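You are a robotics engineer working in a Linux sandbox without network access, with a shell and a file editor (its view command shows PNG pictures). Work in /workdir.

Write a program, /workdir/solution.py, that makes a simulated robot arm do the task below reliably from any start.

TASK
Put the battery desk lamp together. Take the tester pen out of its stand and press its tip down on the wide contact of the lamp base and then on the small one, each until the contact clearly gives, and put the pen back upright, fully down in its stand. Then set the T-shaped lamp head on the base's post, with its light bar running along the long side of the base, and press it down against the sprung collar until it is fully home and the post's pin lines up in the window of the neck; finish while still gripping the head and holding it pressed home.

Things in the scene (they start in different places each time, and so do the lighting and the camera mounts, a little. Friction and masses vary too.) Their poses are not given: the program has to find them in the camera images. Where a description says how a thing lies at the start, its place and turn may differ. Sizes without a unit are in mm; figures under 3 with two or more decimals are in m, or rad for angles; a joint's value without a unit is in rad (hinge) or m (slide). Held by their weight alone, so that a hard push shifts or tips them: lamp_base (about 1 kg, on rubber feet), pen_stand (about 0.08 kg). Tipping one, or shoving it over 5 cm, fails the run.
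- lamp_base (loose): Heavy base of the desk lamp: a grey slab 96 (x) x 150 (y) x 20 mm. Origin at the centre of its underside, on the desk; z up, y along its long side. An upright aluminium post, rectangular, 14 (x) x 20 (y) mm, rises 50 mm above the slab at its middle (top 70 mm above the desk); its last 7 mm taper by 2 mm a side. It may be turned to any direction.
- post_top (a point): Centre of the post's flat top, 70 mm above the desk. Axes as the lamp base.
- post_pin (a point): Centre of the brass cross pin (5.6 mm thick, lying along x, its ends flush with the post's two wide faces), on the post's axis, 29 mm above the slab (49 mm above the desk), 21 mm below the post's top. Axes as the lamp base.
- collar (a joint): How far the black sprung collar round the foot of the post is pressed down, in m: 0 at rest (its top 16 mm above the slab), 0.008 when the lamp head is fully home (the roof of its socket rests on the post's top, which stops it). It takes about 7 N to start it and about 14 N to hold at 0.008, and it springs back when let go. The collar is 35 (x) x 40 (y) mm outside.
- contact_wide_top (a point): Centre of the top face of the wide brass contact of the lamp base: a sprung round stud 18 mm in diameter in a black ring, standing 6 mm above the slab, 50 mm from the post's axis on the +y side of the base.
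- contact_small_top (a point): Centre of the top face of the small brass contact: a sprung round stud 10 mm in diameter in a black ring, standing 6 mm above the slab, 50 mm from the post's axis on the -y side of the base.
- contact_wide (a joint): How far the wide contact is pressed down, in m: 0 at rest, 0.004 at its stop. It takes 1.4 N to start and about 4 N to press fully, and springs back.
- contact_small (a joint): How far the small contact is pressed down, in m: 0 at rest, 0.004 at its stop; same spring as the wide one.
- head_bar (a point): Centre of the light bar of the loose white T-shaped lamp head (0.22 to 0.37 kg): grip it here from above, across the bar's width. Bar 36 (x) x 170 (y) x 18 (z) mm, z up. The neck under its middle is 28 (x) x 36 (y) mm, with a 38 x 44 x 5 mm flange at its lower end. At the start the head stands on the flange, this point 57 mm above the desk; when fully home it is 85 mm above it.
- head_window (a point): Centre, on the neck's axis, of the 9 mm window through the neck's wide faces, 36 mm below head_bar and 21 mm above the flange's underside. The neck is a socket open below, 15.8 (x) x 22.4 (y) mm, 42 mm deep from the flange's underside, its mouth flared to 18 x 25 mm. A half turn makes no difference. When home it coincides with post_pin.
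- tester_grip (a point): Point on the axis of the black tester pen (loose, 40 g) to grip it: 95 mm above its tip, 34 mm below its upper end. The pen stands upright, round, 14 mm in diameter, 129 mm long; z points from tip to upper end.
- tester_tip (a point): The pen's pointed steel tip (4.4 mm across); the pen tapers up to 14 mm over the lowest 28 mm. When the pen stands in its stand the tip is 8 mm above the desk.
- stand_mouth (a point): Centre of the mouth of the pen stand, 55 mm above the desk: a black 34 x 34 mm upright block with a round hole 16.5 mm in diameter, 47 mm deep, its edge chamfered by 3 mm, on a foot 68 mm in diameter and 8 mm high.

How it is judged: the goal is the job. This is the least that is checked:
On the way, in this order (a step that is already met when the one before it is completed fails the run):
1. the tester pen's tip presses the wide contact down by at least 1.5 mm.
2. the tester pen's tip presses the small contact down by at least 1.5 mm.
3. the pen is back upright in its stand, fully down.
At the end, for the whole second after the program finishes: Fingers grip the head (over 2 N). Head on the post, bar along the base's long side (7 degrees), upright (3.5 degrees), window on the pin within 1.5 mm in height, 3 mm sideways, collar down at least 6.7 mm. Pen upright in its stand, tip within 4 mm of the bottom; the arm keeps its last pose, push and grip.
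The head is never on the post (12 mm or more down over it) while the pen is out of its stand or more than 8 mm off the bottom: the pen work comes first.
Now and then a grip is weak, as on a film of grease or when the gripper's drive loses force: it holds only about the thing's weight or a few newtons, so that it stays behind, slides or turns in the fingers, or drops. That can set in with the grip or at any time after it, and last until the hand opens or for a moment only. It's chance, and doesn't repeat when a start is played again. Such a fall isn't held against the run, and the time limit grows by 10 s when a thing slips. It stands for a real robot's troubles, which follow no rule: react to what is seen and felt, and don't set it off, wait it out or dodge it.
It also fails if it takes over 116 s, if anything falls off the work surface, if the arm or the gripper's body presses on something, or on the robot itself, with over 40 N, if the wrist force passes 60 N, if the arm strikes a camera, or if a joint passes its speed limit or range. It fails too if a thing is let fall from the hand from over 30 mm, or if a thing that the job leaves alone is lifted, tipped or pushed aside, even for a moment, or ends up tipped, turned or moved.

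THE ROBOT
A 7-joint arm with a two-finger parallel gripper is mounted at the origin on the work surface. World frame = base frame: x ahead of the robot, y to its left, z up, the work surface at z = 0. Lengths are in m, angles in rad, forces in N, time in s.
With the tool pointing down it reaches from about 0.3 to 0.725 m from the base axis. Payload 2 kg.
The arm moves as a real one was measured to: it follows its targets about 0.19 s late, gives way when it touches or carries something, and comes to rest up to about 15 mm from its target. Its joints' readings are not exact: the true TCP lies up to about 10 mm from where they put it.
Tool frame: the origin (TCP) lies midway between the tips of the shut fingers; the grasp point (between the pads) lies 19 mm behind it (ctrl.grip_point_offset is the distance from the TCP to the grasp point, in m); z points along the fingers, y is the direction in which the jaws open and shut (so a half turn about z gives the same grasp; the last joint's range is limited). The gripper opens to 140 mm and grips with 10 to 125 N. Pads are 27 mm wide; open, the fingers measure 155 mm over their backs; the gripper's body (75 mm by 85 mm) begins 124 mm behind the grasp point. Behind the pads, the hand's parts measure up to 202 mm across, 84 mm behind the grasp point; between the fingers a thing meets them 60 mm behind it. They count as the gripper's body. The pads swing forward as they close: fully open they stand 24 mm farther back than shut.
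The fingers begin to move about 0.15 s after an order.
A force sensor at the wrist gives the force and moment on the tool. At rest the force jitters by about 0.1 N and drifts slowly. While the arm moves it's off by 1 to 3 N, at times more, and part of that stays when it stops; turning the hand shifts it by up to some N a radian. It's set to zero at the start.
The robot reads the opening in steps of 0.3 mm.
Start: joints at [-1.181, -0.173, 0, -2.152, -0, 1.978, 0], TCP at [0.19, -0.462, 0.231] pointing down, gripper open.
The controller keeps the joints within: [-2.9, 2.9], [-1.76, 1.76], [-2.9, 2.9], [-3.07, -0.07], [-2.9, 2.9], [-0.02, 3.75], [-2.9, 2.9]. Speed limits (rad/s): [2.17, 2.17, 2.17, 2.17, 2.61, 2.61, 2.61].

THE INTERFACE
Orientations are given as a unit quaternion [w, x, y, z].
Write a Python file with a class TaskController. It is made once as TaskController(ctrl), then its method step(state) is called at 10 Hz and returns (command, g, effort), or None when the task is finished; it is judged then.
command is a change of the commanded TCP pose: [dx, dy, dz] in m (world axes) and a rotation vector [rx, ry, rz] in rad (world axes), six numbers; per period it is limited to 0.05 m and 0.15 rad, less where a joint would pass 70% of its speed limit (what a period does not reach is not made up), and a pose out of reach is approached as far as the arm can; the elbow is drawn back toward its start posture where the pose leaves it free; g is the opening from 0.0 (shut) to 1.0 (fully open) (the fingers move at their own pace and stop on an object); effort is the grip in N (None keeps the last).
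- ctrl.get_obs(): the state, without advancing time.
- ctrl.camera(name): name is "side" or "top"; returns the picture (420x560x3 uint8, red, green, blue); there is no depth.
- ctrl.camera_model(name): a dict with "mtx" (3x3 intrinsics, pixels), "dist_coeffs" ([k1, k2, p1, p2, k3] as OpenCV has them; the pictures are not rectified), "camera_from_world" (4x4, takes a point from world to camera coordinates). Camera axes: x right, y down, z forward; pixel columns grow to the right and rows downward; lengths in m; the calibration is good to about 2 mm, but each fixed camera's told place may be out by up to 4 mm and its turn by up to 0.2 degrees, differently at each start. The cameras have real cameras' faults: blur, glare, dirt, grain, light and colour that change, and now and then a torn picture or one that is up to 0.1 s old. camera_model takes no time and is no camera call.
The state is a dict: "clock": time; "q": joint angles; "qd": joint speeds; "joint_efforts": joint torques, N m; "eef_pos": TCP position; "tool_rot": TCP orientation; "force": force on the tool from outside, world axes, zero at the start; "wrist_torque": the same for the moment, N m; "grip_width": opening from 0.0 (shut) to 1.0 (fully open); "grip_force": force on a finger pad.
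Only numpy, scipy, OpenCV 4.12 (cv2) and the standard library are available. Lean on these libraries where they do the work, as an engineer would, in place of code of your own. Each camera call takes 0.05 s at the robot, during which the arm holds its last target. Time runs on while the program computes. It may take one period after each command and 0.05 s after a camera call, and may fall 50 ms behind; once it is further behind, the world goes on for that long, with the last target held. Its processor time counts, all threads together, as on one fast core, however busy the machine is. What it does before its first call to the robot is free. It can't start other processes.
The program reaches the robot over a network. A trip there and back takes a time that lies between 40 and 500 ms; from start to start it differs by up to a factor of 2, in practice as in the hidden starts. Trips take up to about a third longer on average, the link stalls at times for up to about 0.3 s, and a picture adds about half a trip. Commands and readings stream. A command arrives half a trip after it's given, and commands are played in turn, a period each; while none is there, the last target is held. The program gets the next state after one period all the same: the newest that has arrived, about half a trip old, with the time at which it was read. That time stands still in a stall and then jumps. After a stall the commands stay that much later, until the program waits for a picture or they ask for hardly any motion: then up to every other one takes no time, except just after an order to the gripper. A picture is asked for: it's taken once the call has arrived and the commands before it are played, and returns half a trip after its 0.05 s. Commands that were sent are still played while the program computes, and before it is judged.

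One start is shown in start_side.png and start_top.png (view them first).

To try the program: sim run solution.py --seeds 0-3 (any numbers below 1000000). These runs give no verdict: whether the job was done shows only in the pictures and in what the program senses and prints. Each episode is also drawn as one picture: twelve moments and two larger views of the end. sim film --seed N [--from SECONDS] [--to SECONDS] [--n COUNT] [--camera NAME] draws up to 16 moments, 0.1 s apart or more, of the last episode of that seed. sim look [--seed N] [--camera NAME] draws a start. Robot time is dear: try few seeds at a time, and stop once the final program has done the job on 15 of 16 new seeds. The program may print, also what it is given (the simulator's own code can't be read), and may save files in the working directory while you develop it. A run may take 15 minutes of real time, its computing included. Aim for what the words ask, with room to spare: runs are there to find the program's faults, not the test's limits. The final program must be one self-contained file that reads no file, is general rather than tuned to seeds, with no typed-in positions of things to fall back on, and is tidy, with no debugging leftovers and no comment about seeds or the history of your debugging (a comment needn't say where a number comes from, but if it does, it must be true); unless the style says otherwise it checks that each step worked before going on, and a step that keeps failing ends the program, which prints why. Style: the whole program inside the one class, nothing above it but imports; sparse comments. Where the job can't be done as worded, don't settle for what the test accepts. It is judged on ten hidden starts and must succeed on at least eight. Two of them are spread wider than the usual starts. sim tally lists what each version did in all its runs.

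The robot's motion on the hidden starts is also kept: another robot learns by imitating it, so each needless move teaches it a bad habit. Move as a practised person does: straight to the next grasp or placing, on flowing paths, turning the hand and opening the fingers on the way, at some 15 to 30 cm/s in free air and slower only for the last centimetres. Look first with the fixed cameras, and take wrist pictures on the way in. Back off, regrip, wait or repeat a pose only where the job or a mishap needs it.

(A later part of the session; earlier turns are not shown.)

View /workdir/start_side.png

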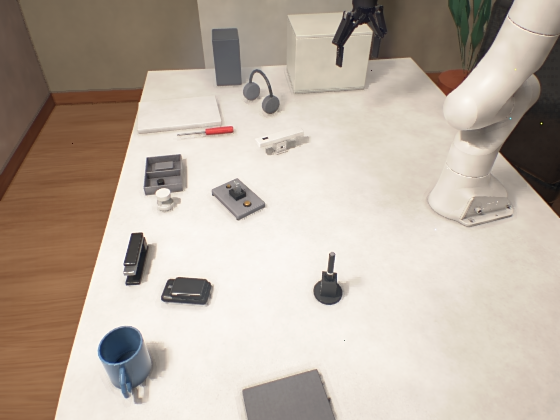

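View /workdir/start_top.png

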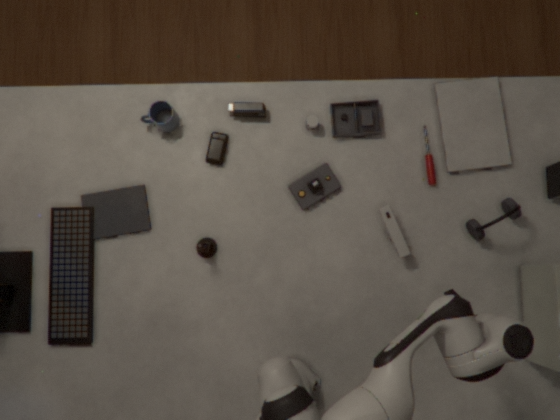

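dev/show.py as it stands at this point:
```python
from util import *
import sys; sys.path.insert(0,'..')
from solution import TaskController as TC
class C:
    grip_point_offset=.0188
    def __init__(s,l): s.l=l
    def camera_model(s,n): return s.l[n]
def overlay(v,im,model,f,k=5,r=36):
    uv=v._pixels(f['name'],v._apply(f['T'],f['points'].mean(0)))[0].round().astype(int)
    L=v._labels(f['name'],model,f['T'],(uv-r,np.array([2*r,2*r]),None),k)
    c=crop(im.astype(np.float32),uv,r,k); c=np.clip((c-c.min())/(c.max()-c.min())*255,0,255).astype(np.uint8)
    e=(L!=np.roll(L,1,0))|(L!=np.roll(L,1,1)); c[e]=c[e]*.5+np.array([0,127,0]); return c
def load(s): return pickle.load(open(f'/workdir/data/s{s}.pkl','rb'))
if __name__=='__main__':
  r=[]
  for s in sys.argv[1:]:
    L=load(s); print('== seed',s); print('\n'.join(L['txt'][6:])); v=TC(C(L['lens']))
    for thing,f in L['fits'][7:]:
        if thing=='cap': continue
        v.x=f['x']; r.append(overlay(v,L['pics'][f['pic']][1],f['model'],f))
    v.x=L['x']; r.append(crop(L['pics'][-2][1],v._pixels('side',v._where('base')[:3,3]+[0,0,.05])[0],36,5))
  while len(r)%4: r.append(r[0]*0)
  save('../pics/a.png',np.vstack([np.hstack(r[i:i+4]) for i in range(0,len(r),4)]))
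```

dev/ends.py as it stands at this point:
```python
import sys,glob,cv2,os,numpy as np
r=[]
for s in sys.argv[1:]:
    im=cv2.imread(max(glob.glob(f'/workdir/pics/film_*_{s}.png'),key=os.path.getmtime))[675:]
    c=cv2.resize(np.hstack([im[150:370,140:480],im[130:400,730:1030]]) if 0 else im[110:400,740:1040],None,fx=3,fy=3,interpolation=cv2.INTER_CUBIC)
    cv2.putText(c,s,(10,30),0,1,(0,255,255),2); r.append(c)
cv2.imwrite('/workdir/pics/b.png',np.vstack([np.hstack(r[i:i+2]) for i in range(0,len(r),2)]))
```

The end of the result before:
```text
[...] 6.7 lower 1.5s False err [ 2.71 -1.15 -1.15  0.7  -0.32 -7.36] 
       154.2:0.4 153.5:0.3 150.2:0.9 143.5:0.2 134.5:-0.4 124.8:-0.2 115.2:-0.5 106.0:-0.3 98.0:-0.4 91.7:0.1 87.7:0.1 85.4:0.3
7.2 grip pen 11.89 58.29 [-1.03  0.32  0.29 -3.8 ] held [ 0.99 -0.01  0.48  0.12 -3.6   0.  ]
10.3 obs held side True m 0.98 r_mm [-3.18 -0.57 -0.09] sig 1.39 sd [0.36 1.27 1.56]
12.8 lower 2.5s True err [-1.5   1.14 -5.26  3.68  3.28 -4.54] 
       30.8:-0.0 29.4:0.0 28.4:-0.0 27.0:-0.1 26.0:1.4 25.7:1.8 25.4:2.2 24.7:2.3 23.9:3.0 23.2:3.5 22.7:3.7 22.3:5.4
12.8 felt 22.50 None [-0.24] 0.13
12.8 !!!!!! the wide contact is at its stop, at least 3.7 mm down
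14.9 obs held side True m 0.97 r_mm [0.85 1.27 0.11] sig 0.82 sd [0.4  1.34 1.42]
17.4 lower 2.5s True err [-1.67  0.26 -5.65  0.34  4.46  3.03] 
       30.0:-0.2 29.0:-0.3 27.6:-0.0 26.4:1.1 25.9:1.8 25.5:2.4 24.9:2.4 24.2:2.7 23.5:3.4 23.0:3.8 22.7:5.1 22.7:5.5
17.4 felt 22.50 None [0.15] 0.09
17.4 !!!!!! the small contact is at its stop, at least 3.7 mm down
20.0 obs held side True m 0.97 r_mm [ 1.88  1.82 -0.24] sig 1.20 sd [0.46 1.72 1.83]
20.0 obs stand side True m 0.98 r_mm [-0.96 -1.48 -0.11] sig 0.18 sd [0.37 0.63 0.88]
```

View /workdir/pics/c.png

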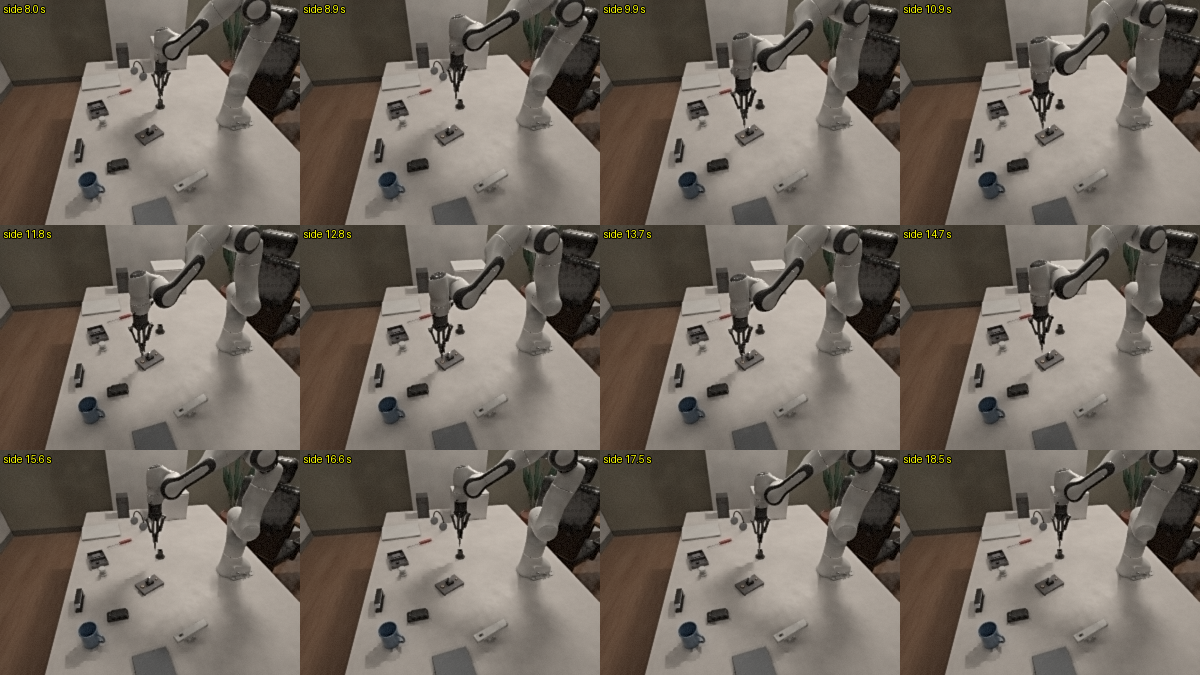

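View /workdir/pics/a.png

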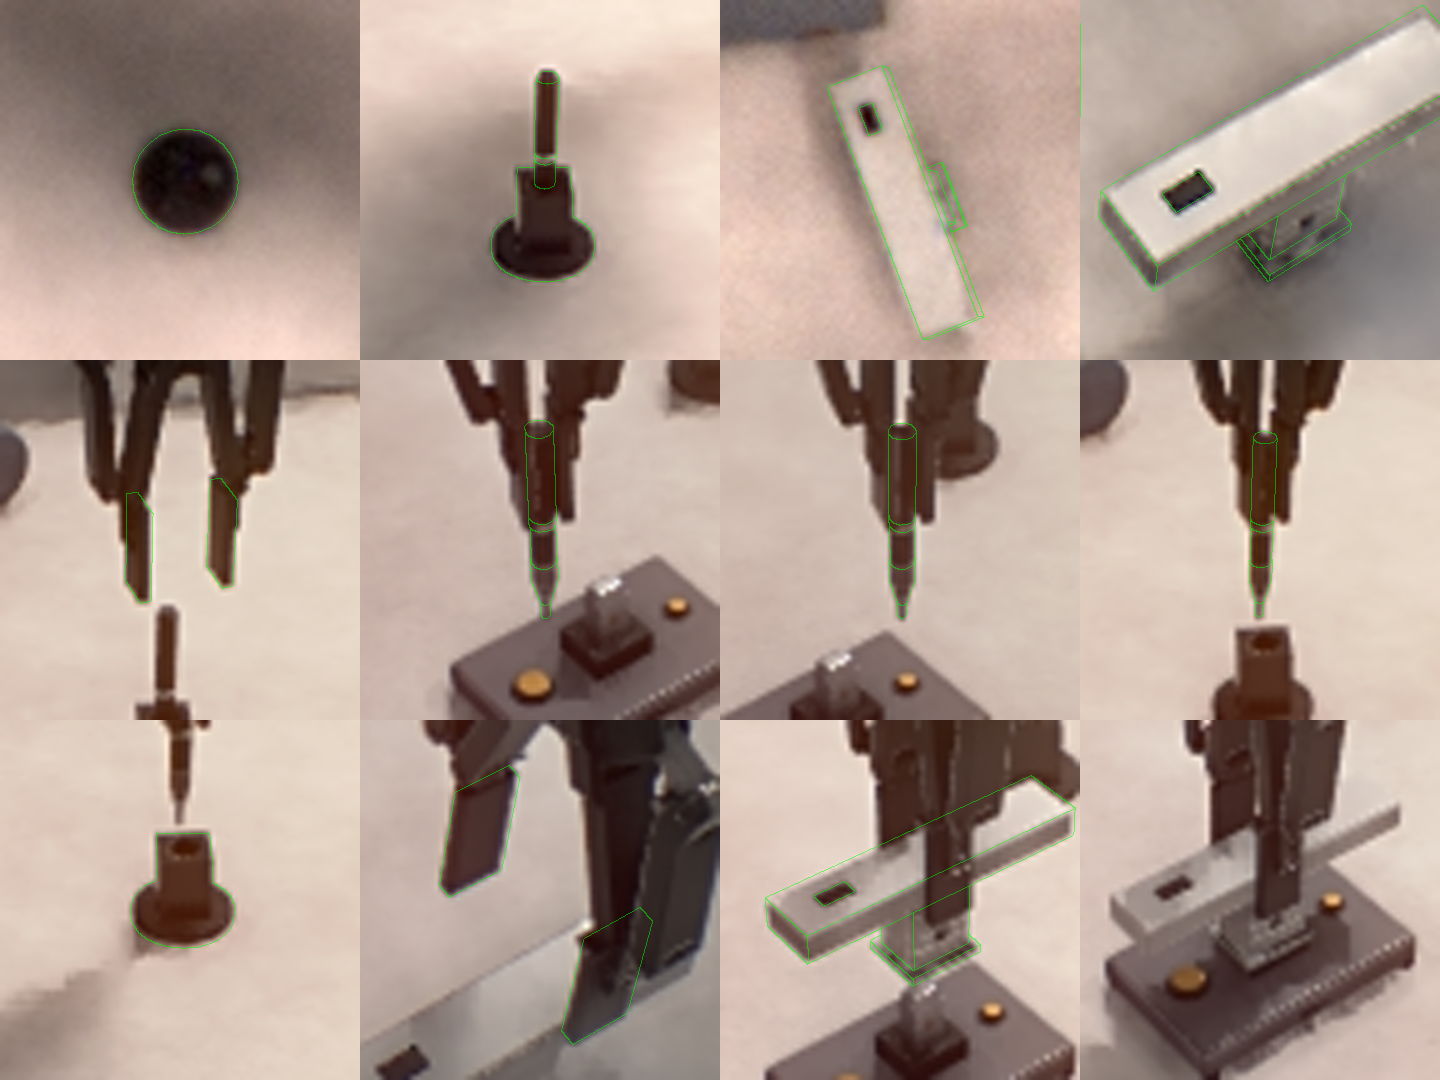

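```bash
cd /workdir/dev; python3 - <<'E'
from show import *
L=load(109); print('\n'.join(L['txt'][:14])); print('\n'.join(l[:170] for l in L['txt'][-12:]))
save('../pics/a.png',np.vstack([np.hstack([L['pics'][i][1] for i in p]) for p in ((0,1),(2,3))]))
E
cd ..; sim run solution.py --seeds 112-115 | grep -v -e printed -e drawn; python3 dev/ends.py 112 113 114 115
```

View /workdir/pics/a.png

View /workdir/pics/b.png

```text
0.5 obs base top True m 0.92 r_mm [ 0.67 12.51  0.29] sig 0.25 sd [0.58 0.55 0.56]
0.5 obs base side True m 0.92 r_mm [ -0.65 -12.28  -0.28] sig 1.92 sd [0.42 0.5  0.47]
0.5 obs stand top True m 0.99 r_mm [-0.37  1.03] sig 0.02 sd [0.3  0.29]
0.5 obs stand side True m 0.97 r_mm [ 0.37 -1.02  0.  ] sig 0.54 sd [0.32 0.73 0.92]
0.5 obs head top False m 0.39 r_mm [0.] sig 0.00 sd [1.69 1.15 1.37]
1.7 obs base top True m 0.91 r_mm [ 0.68 12.59  0.31] sig 0.25 sd [0.57 0.57 0.58]
1.7 obs base side True m 0.92 r_mm [ -0.67 -12.36  -0.3 ] sig 1.93 sd [0.42 0.49 0.46]
1.7 obs stand top True m 0.99 r_mm [-1.14  0.78] sig 0.03 sd [0.32 0.33]
1.7 obs stand side True m 0.97 r_mm [ 1.14 -0.78  0.  ] sig 0.80 sd [0.31 0.65 1.02]
1.7 obs head top True m 0.92 r_mm [ 0.35  2.11 -0.77] sig 0.05 sd [0.47 0.37 0.53]
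1.7 obs head side True m 0.86 r_mm [-0.34 -2.09  0.77] sig 1.10 sd [0.28 0.21 0.26]
1.7 obs cap top True m 0.96 r_mm [-1.65  0.63] sig 0.38 sd [0.34 0.4 ]
4.9 obs hand side True m 0.95 r_mm [-5.59 -3.09] sig 1.51 sd [0.43 0.98]
5.2 obs cap top True m 0.97 r_mm [-1.35  0.26] sig 0.40 sd [0.31 0.31]
21.9 lower 2.0s True err [-0.73  1.24 -7.88 -0.1   1.74  9.04] 
       59.9:0.3 50.5:0.1 41.1:-0.7 32.1:-0.2 24.2:-0.8 17.8:-0.6 13.1:-0.5 10.5:-0.5 9.0:0.9 9.0:0.8 8.9:1
22.2 !!!!!! the pen is down in its stand
26.4 obs hand side True m 0.97 r_mm [-2.    0.47] sig 0.64 sd [0.31 0.4 ]
27.5 lower 1.1s False err [ 0.64  1.2  -6.69  0.83  1.13 18.7 ] 
       86.8:0.0 86.9:-0.3 86.8:-0.2 86.8:-0.2 86.4:0.3 84.1:0.4 77.9:0.8 70.2:-0.3 60.2:-0.3 51.7:-0.2 44
28.0 grip head 33.11 81.76 [ 0.62  0.21  0.64 -5.92] held [-0.32 -0.    0.64  0.   -5.84  0.  ]
31.1 obs held side True m 0.90 r_mm [ 1.66  0.79 -0.27] sig 0.85 sd [0.46 0.34 0.29]
34.7 lower 3.7s True err [ -1.15   0.61 -10.89  -2.14   8.12   9.61] 
       41.6:6.8 41.4:7.4 40.3:8.0 39.0:9.3 37.8:10.3 36.9:11.2 35.7:11.8 34.7:12.9 34.0:16.5 34.0:16
35.4 !!!!!! the head slips in the fingers or is not home
38.1 lower 1.3s False err [-4.53 -2.37 -0.25 -8.48 17.35  6.77] 
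       77.4:0.1 77.4:-0.1 77.4:0.2 77.0:0.1 76.1:0.2 75.0:0.2 74.6:0.0 74.5:0.2 74.5:0.1 74.5:-0.1 74.5:-
38.6 grip head 33.11 80.28 [  3.55   1.1   -0.95 -16.61] held [ -2.73  -0.01  -0.87   0.05 -16.24   0.  ]
40.2 lower 1.6s True err [-0.09 -0.01 -4.95 -0.76  3.86  9.4 ] 
       36.1:-0.8 35.8:0.1 34.6:0.7 32.8:2.3 31.0:4.3 29.5:5.1 28.1:13.6 28.1:10.6 28.1:13.1 28.0:15.1 28.0
40.9 !!!!!! done: the head is held home with 21 N, its bar 84.9 mm above the desk
seed 112: ran (38.66 s, 0.78 s of it while the program computed)
  peaks (forces smoothed over 0.04 s; joint_speed as a share of its limit): {'wrist_N': 21.13, 'joint_speed': 0.29}
    11.9 s: the wide contact is at its stop, at least 3.2 mm down
    16.8 s: the small contact is at its stop, at least 3.3 mm down
    23.2 s: the pen is down in its stand
    37.1 s: done: the head is held home with 21 N, its bar 84.2 mm above the desk
seed 113: ran (38.18 s, 0.71 s of it while the program computed)
  peaks (forces smoothed over 0.04 s; joint_speed as a share of its limit): {'wrist_N': 22.94, 'joint_speed': 0.33}
    13.5 s: the wide contact is at its stop, at least 3.8 mm down
    17.9 s: the small contact is at its stop, at least 3.2 mm down
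    23.2 s: the pen is down in its stand
    36.6 s: done: the head is held home with 25 N, its bar 85.1 mm above the desk
seed 114: ran (34.61 s, 1.04 s of it while the program computed)
  peaks (forces smoothed over 0.04 s; joint_speed as a share of its limit): {'wrist_N': 22.98, 'joint_speed': 0.47}
    11.3 s: the wide contact is at its stop, at least 3.9 mm down
    15.7 s: the small contact is at its stop, at least 3.2 mm down
    20.7 s: the pen is down in its stand
    33.0 s: done: the head is held home with 25 N, its bar 85.6 mm above the desk
seed 115: ran (42.39 s, 1.07 s of it while the program computed)
  peaks (forces smoothed over 0.04 s; joint_speed as a share of its limit): {'wrist_N': 21.97, 'joint_speed': 0.35}
    10.0 s: the grip on the pen is weak
    16.6 s: the wide contact is at its stop, at least 3.0 mm down
    21.9 s: the small contact is at its stop, at least 3.5 mm down
    26.8 s: the pen is down in its stand
    40.8 s: done: the head is held home with 24 N, its bar 84.9 mm above the desk
4 run
```

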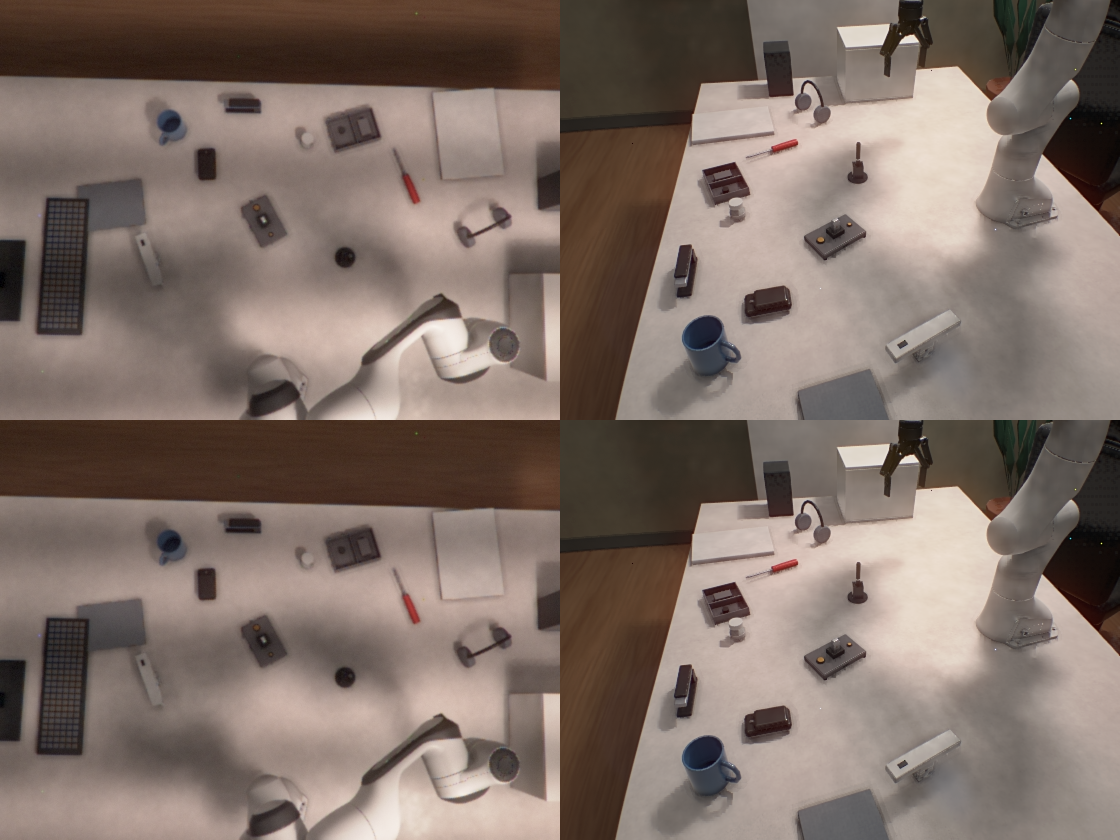

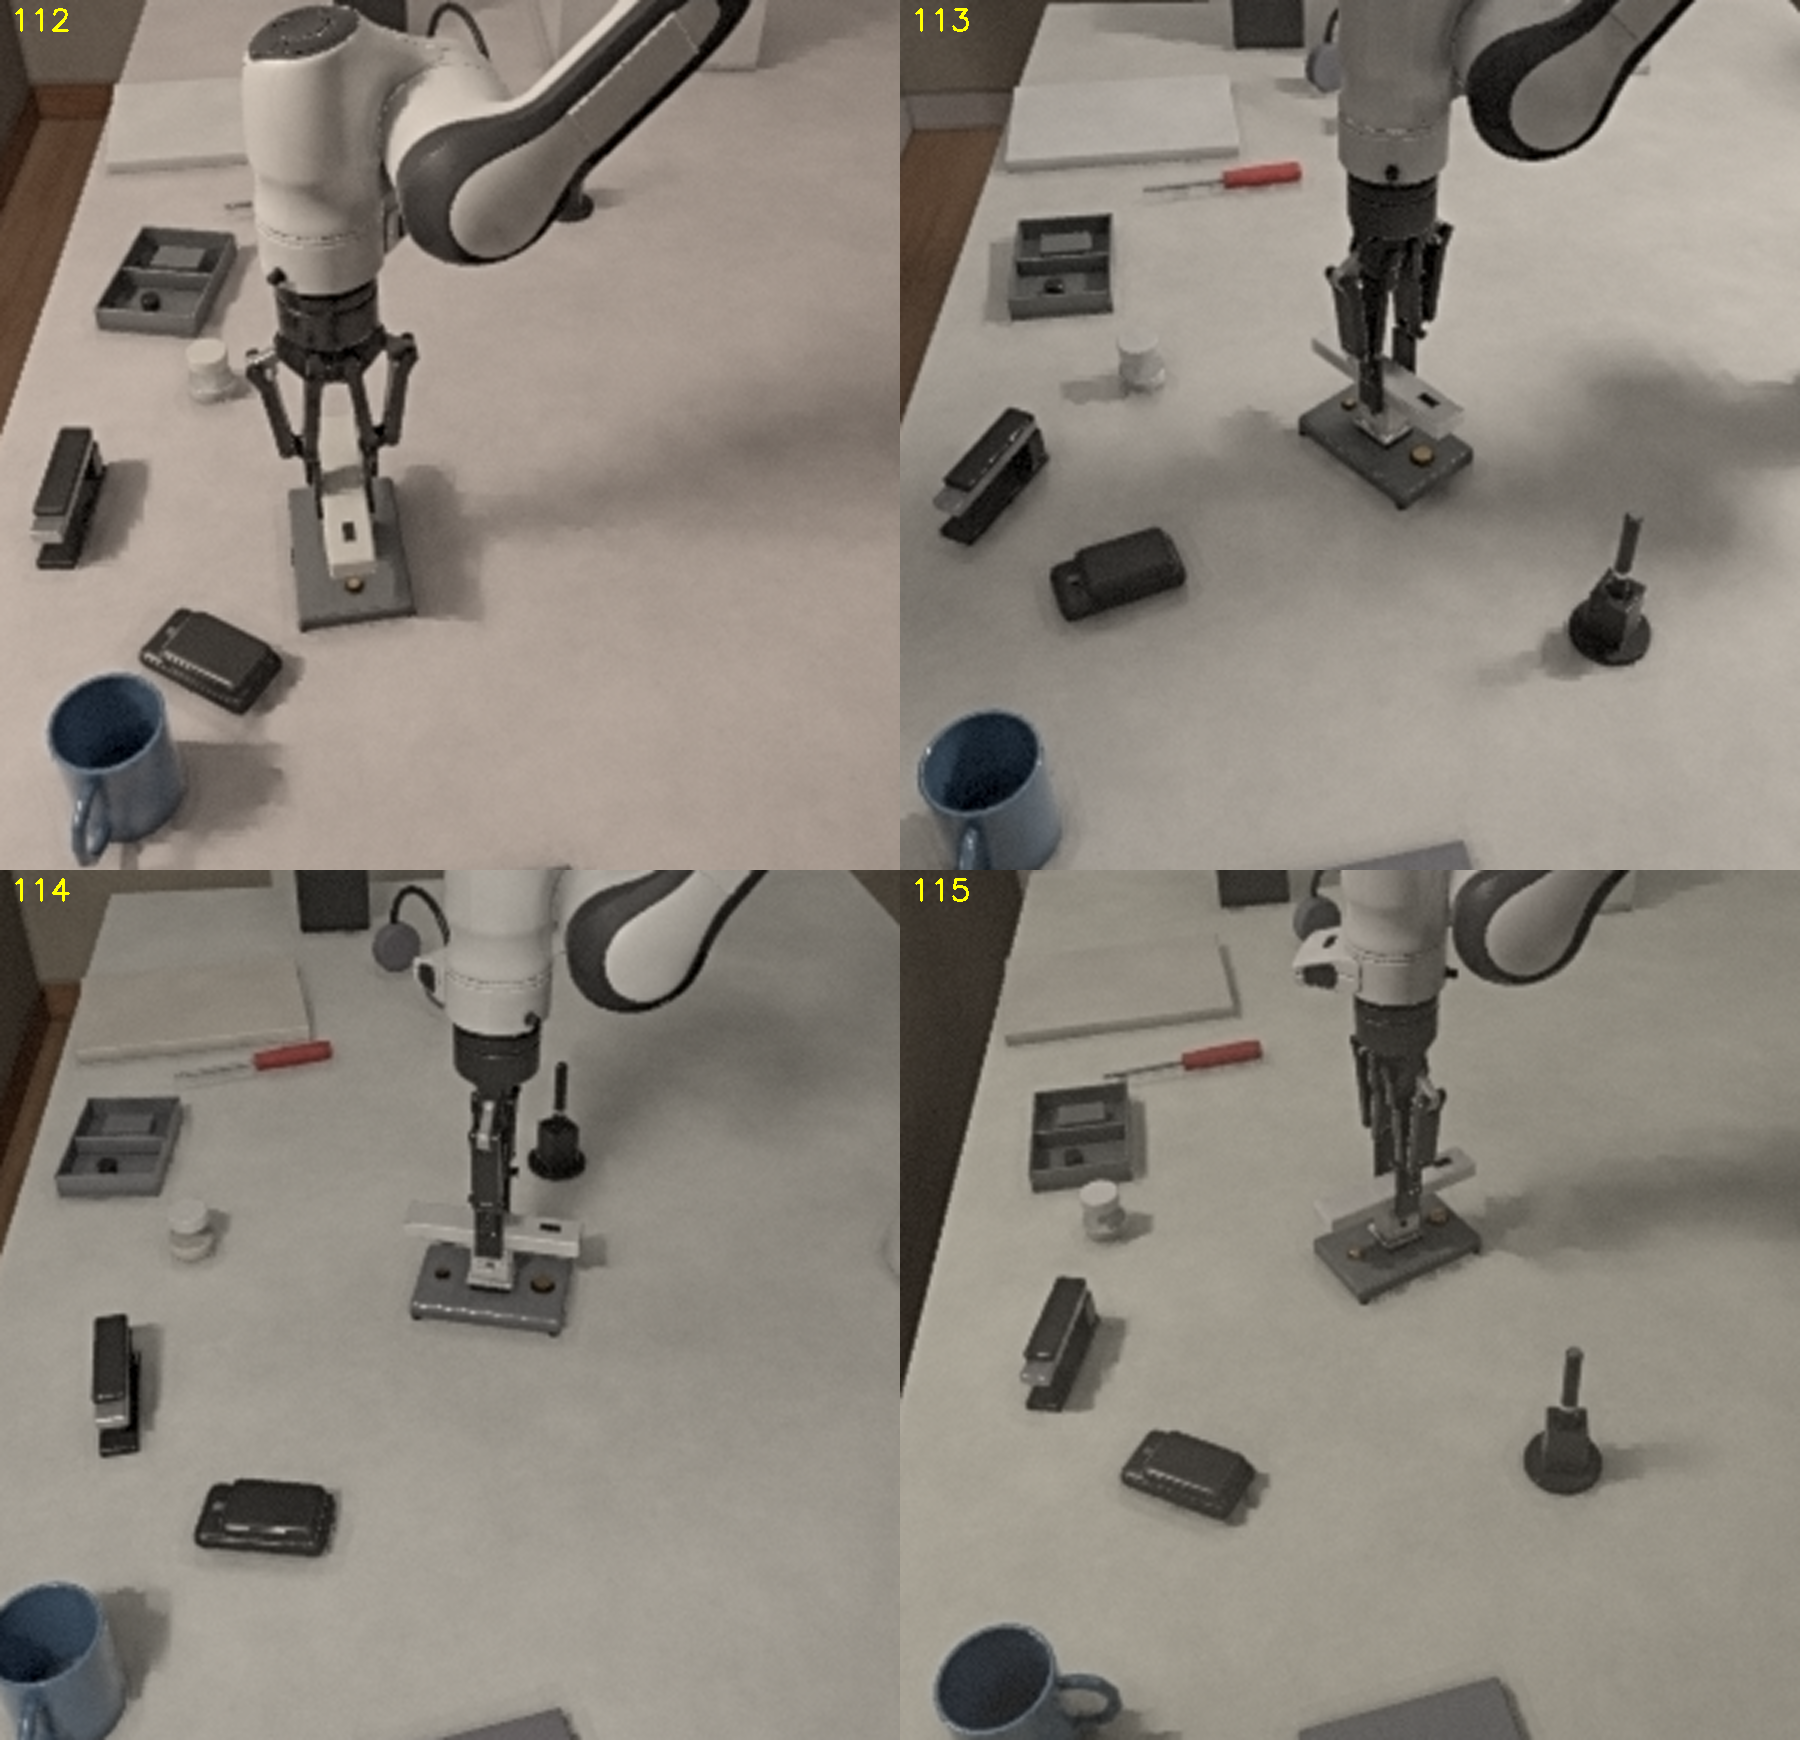

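```bash
cd /workdir/dev; python3 - <<'E'
from show import *
L=load(109); r=[]
for p in ((0,1),(2,3)):
    v=TC(C(L['lens'])); v.state=L['pics'][1][2]; ims={L['pics'][i][0]:L['pics'][i][1].astype(np.float32) for i in p}
    v._enter('base',v._find_base(ims)); v._enter('stand',v._find_stand(ims))
    def be(plan,at,yaws):
        s=TC._bar_edges(v,plan,at,yaws); print('  edges',np.round(v.grid[0,0]+at*.003,3),np.degrees(yaws[s.argmax()]).round(),s.max().round(2)); return s
    v._bar_edges=be
    for f in v._find_head(ims): print(f['name'],f['match'],f['T'][:2,3],np.degrees(v._yaw(f['T']))); r.append(overlay(v,ims[f['name']],v.models['head'],f,4,50))
save('../pics/a.png',np.hstack(r))
E
cd ..; sim run solution.py --seeds 116-119 | grep -v -e printed -e drawn; python3 dev/ends.py 116 117 118 119
```

View /workdir/pics/a.png

View /workdir/pics/b.png

```text
  edges [0.423 0.432] 294.0 0.18
  edges [0.423 0.434] 292.0 0.35
  edges [0.486 0.057] 242.0 -0.19
  edges [0.474 0.078] 316.0 -0.04
  edges [ 0.394 -0.189] 194.0 0.02
  edges [ 0.396 -0.194] 100.0 0.02
top 0.3881234028191456 [0.37248123 0.40947196] -65.84104848106944
side 0.8605319863813732 [0.37154729 0.41134641] -67.2616977022307
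  edges [0.423 0.432] 294.0 0.38
  edges [0.423 0.434] 292.0 0.34
  edges [0.485 0.058] 212.0 -0.28
  edges [0.474 0.078] 316.0 -0.03
  edges [ 0.396 -0.192] 130.0 0.09
  edges [ 0.396 -0.194] 98.0 0.03
top 0.9231214494289921 [0.37150925 0.40921346] -66.65371258599014
side 0.8617483973093456 [0.37178672 0.41146055] -67.28569429190077
seed 116: ran (43.54 s, 0.95 s of it while the program computed)
  peaks (forces smoothed over 0.04 s; joint_speed as a share of its limit): {'wrist_N': 23.23, 'joint_speed': 0.4}
    10.3 s: the grip on the pen is weak
    17.1 s: the wide contact is at its stop, at least 3.4 mm down
    22.0 s: the small contact is at its stop, at least 3.0 mm down
    27.2 s: the pen is down in its stand
    37.2 s: the head cannot be made out in the hand; going on by touch
    41.9 s: done: the head is held home with 25 N, its bar 82.2 mm above the desk
seed 117: ran (34.19 s, 1.16 s of it while the program computed)
  peaks (forces smoothed over 0.04 s; joint_speed as a share of its limit): {'wrist_N': 22.99, 'joint_speed': 0.35}
    12.1 s: the wide contact is at its stop, at least 4.0 mm down
    16.2 s: the small contact is at its stop, at least 3.6 mm down
    20.9 s: the pen is down in its stand
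    32.7 s: done: the head is held home with 25 N, its bar 85.1 mm above the desk
seed 118: ran (37.43 s, 1.32 s of it while the program computed)
  peaks (forces smoothed over 0.04 s; joint_speed as a share of its limit): {'wrist_N': 22.04, 'joint_speed': 0.4}
    12.6 s: the wide contact is at its stop, at least 4.0 mm down
    17.1 s: the small contact is at its stop, at least 3.0 mm down
    21.8 s: the pen is down in its stand
    35.9 s: done: the head is held home with 24 N, its bar 84.7 mm above the desk
seed 119: ran (36.56 s, 1.29 s of it while the program computed)
  peaks (forces smoothed over 0.04 s; joint_speed as a share of its limit): {'wrist_N': 22.53, 'joint_speed': 0.42}
    12.3 s: the wide contact is at its stop, at least 3.4 mm down
    17.1 s: the small contact is at its stop, at least 3.1 mm down
    22.1 s: the pen is down in its stand
    35.0 s: done: the head is held home with 25 N, its bar 85.1 mm above the desk
4 run
```

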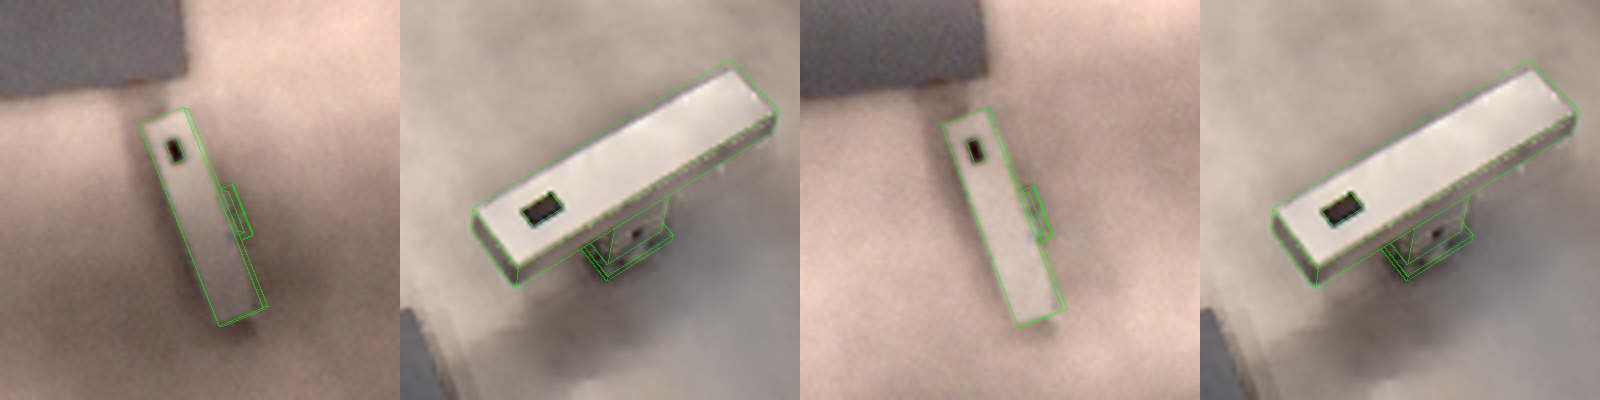

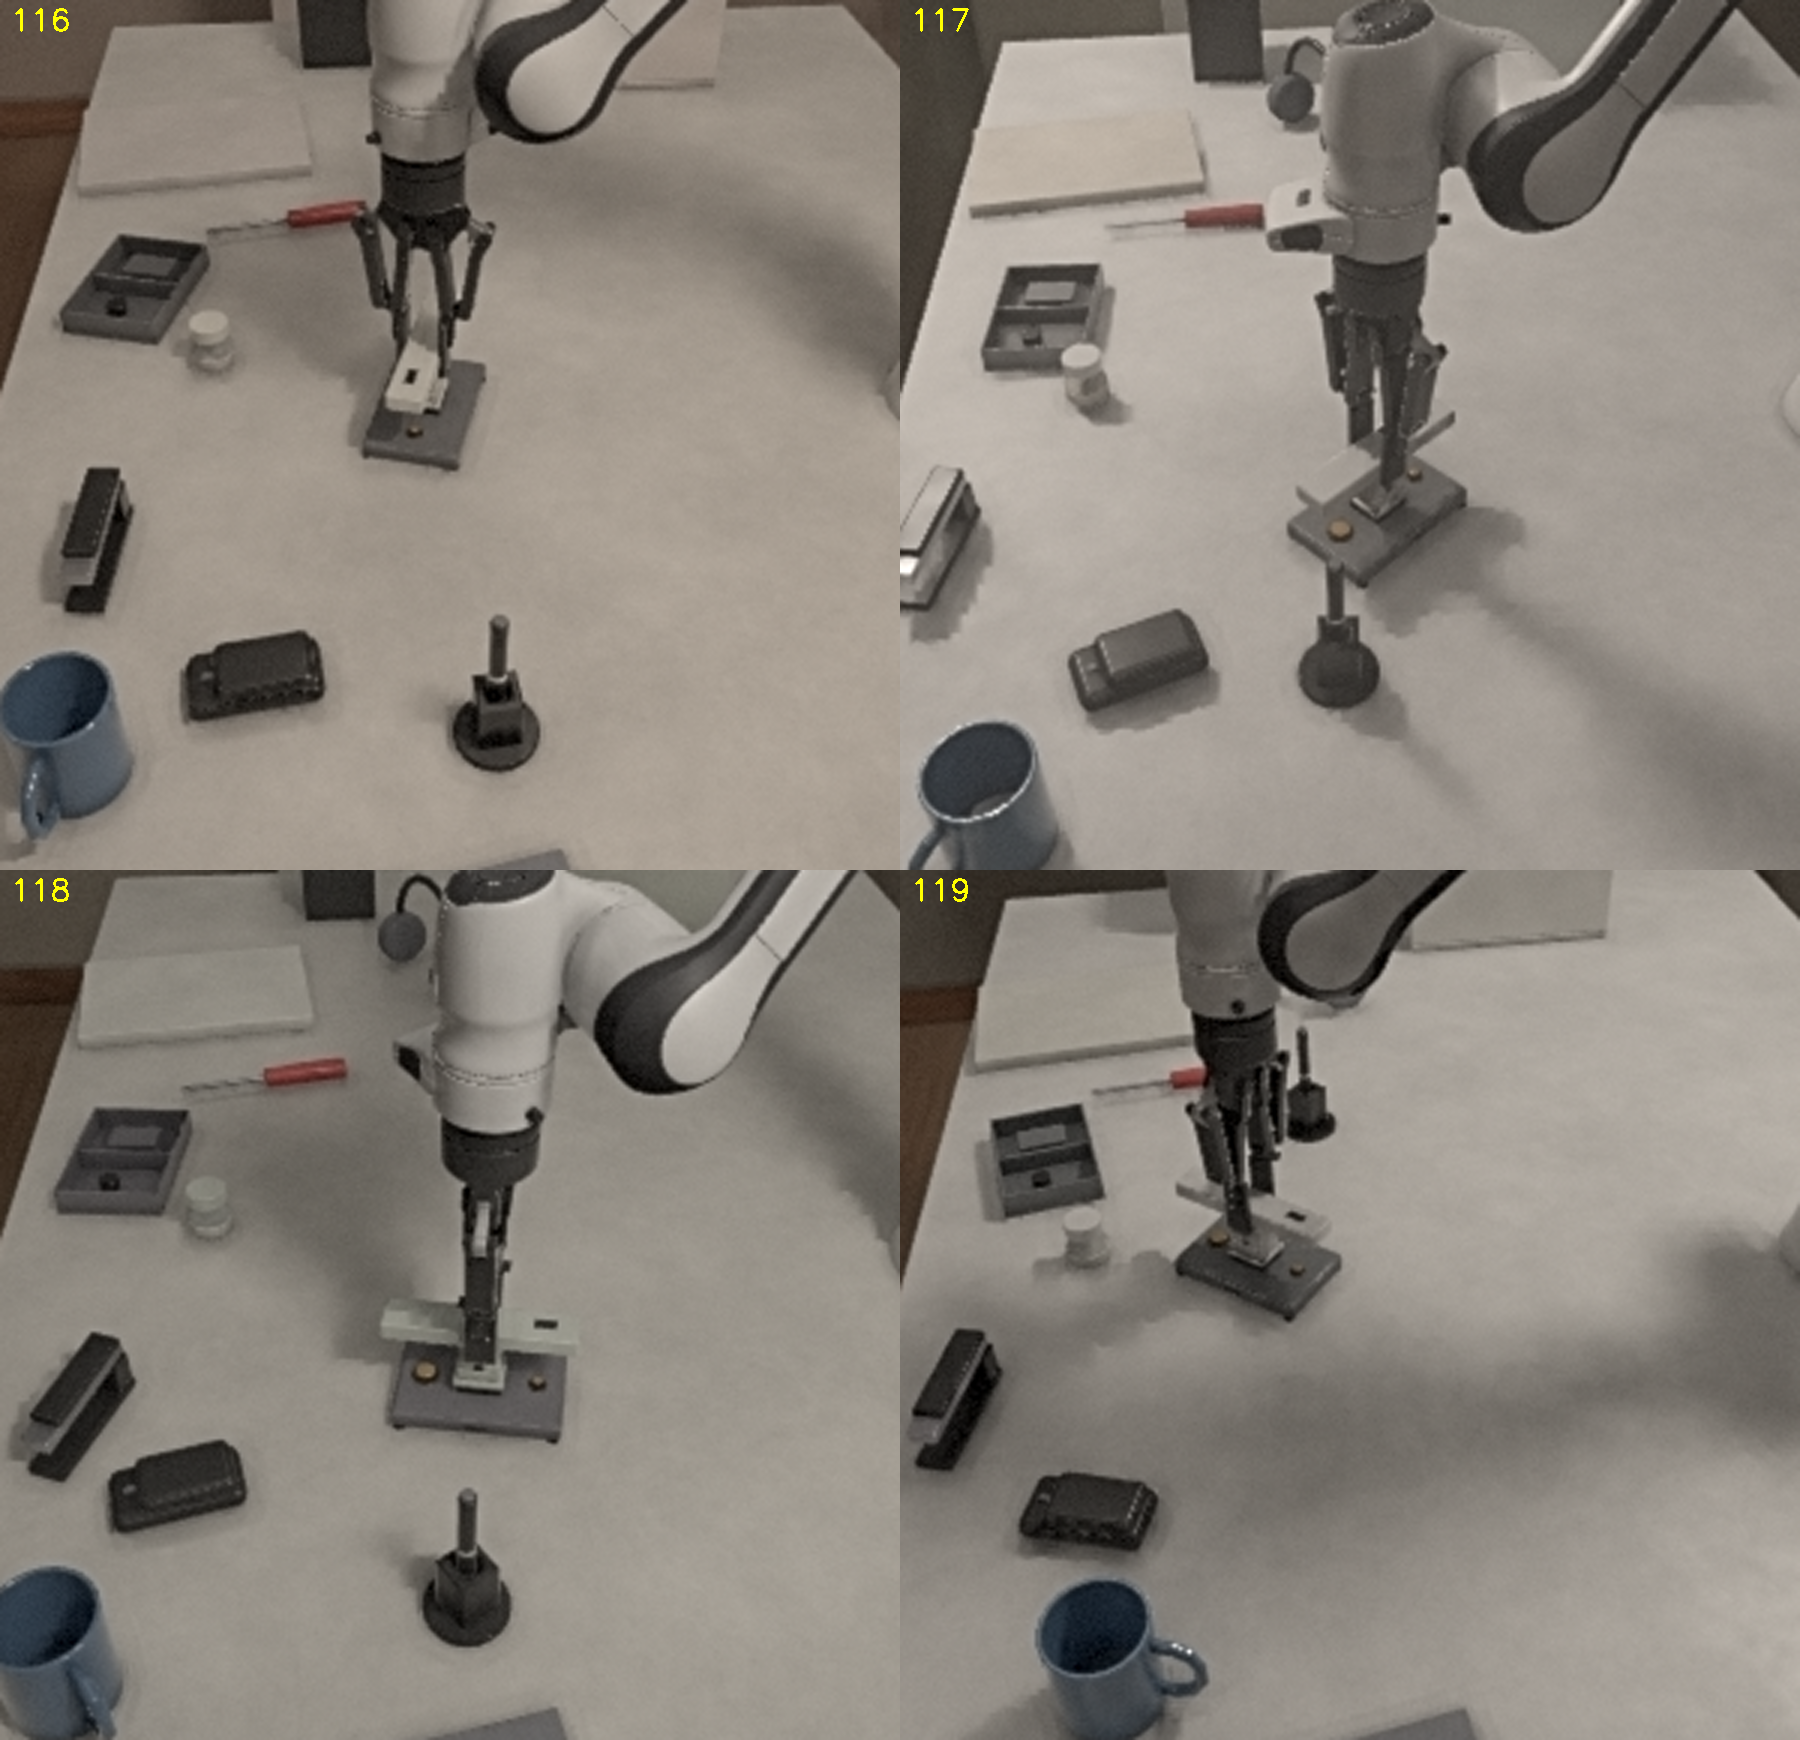

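```bash
cd /workdir; md5sum solution.py; sim tally | tail -12; python3 - <<'E'
import cv2,glob,os,numpy as np
r=[]
for s in (104,112):
    im=cv2.imread(max(glob.glob(f'pics/film_*_{s}.png'),key=os.path.getmtime)); r.append(cv2.resize(im[450:675,:600],None,fx=2.8,fy=2.8,interpolation=cv2.INTER_CUBIC))
cv2.imwrite('pics/b.png',np.vstack(r))
E
grep -nE "open\(|pickle|seed|debug" solution.py
```

View /workdir/pics/b.png

```text
3b28400f5d60c05c4f2bb512f4233343  solution.py
version 8, dev/debug2.py: 4 runs, on seeds 9-12; peak wrist force 24 N, highest fall 81 mm, largest shift of a thing to be left alone 0 mm
version 9, dev/debug2.py: 6 runs, on seeds 13-18; peak wrist force 22 N, highest fall 89 mm, largest shift of a thing to be left alone 0 mm
version 10, dev/debug2.py: 3 runs, on seeds 19-21; peak wrist force 23 N, highest fall 69 mm, largest shift of a thing to be left alone 0 mm
version 11, dev/debug2.py: 2 runs, on seeds 28-29; peak wrist force 22 N, highest fall 19 mm, largest shift of a thing to be left alone 3 mm
version 12, dev/debug2.py: 2 runs, on seeds 30-31; peak wrist force 32 N, highest fall 0 mm, largest shift of a thing to be left alone 0 mm
version 13, dev/debug2.py: 2 runs, on seeds 32-33; peak wrist force 29 N, highest fall 0 mm, largest shift of a thing to be left alone 0 mm
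version 14, dev/debug.py: 4 runs, on seeds 34-37; peak wrist force 25 N, highest fall 0 mm, largest shift of a thing to be left alone 0 mm
version 15, solution.py: 4 runs, on seeds 100-103; peak wrist force 23 N, highest fall 0 mm, largest shift of a thing to be left alone 0 mm
version 16, dev/debug.py: 1 runs, on seeds 102; peak wrist force 22 N, highest fall 0 mm, largest shift of a thing to be left alone 0 mm
version 17, dev/probe.py: 1 runs, on seeds 102; peak wrist force 8 N, highest fall 0 mm, largest shift of a thing to be left alone 0 mm
version 18, solution.py as it stands: 16 runs, on seeds 104-119; peak wrist force 23 N, highest fall 0 mm, largest shift of a thing to be left alone 0 mm
version 19, dev/debug.py: 1 runs, on seeds 109; peak wrist force 26 N, highest fall 0 mm, largest shift of a thing to be left alone 0 mm
```

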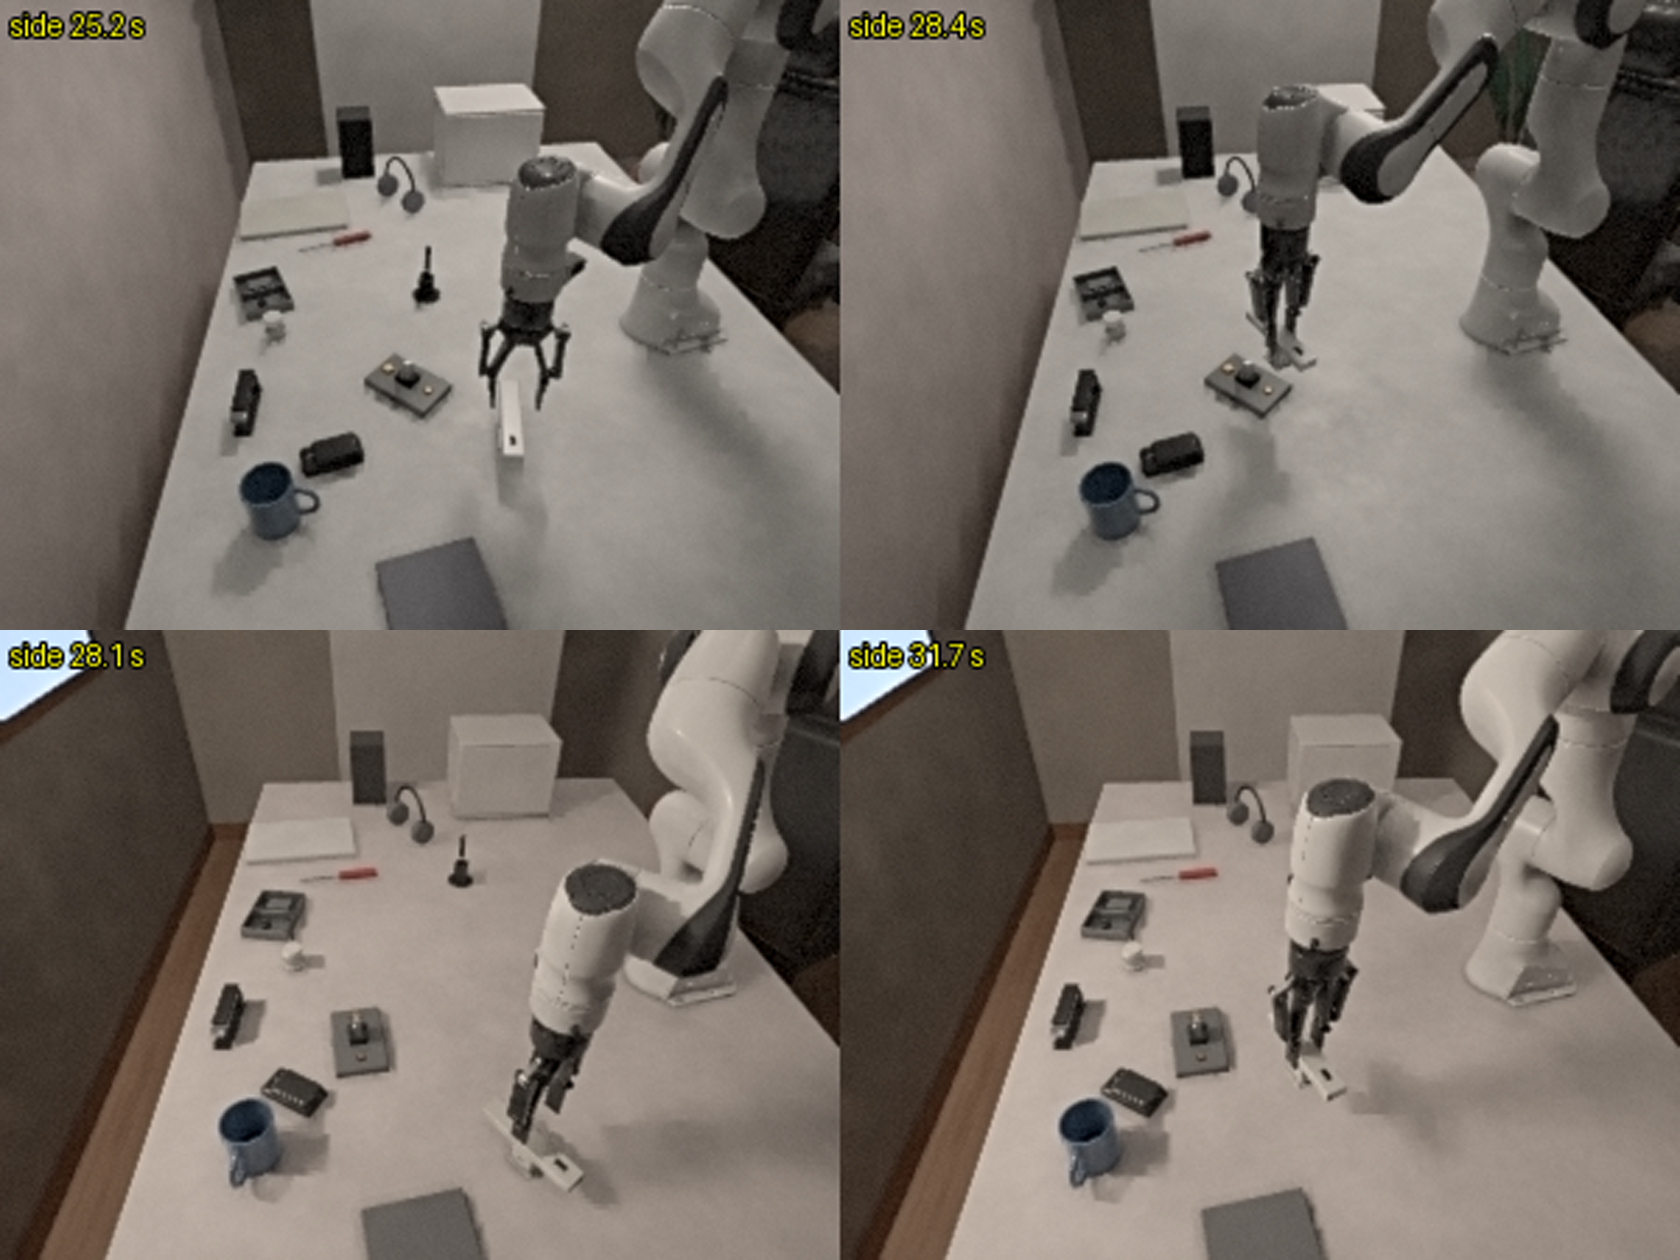

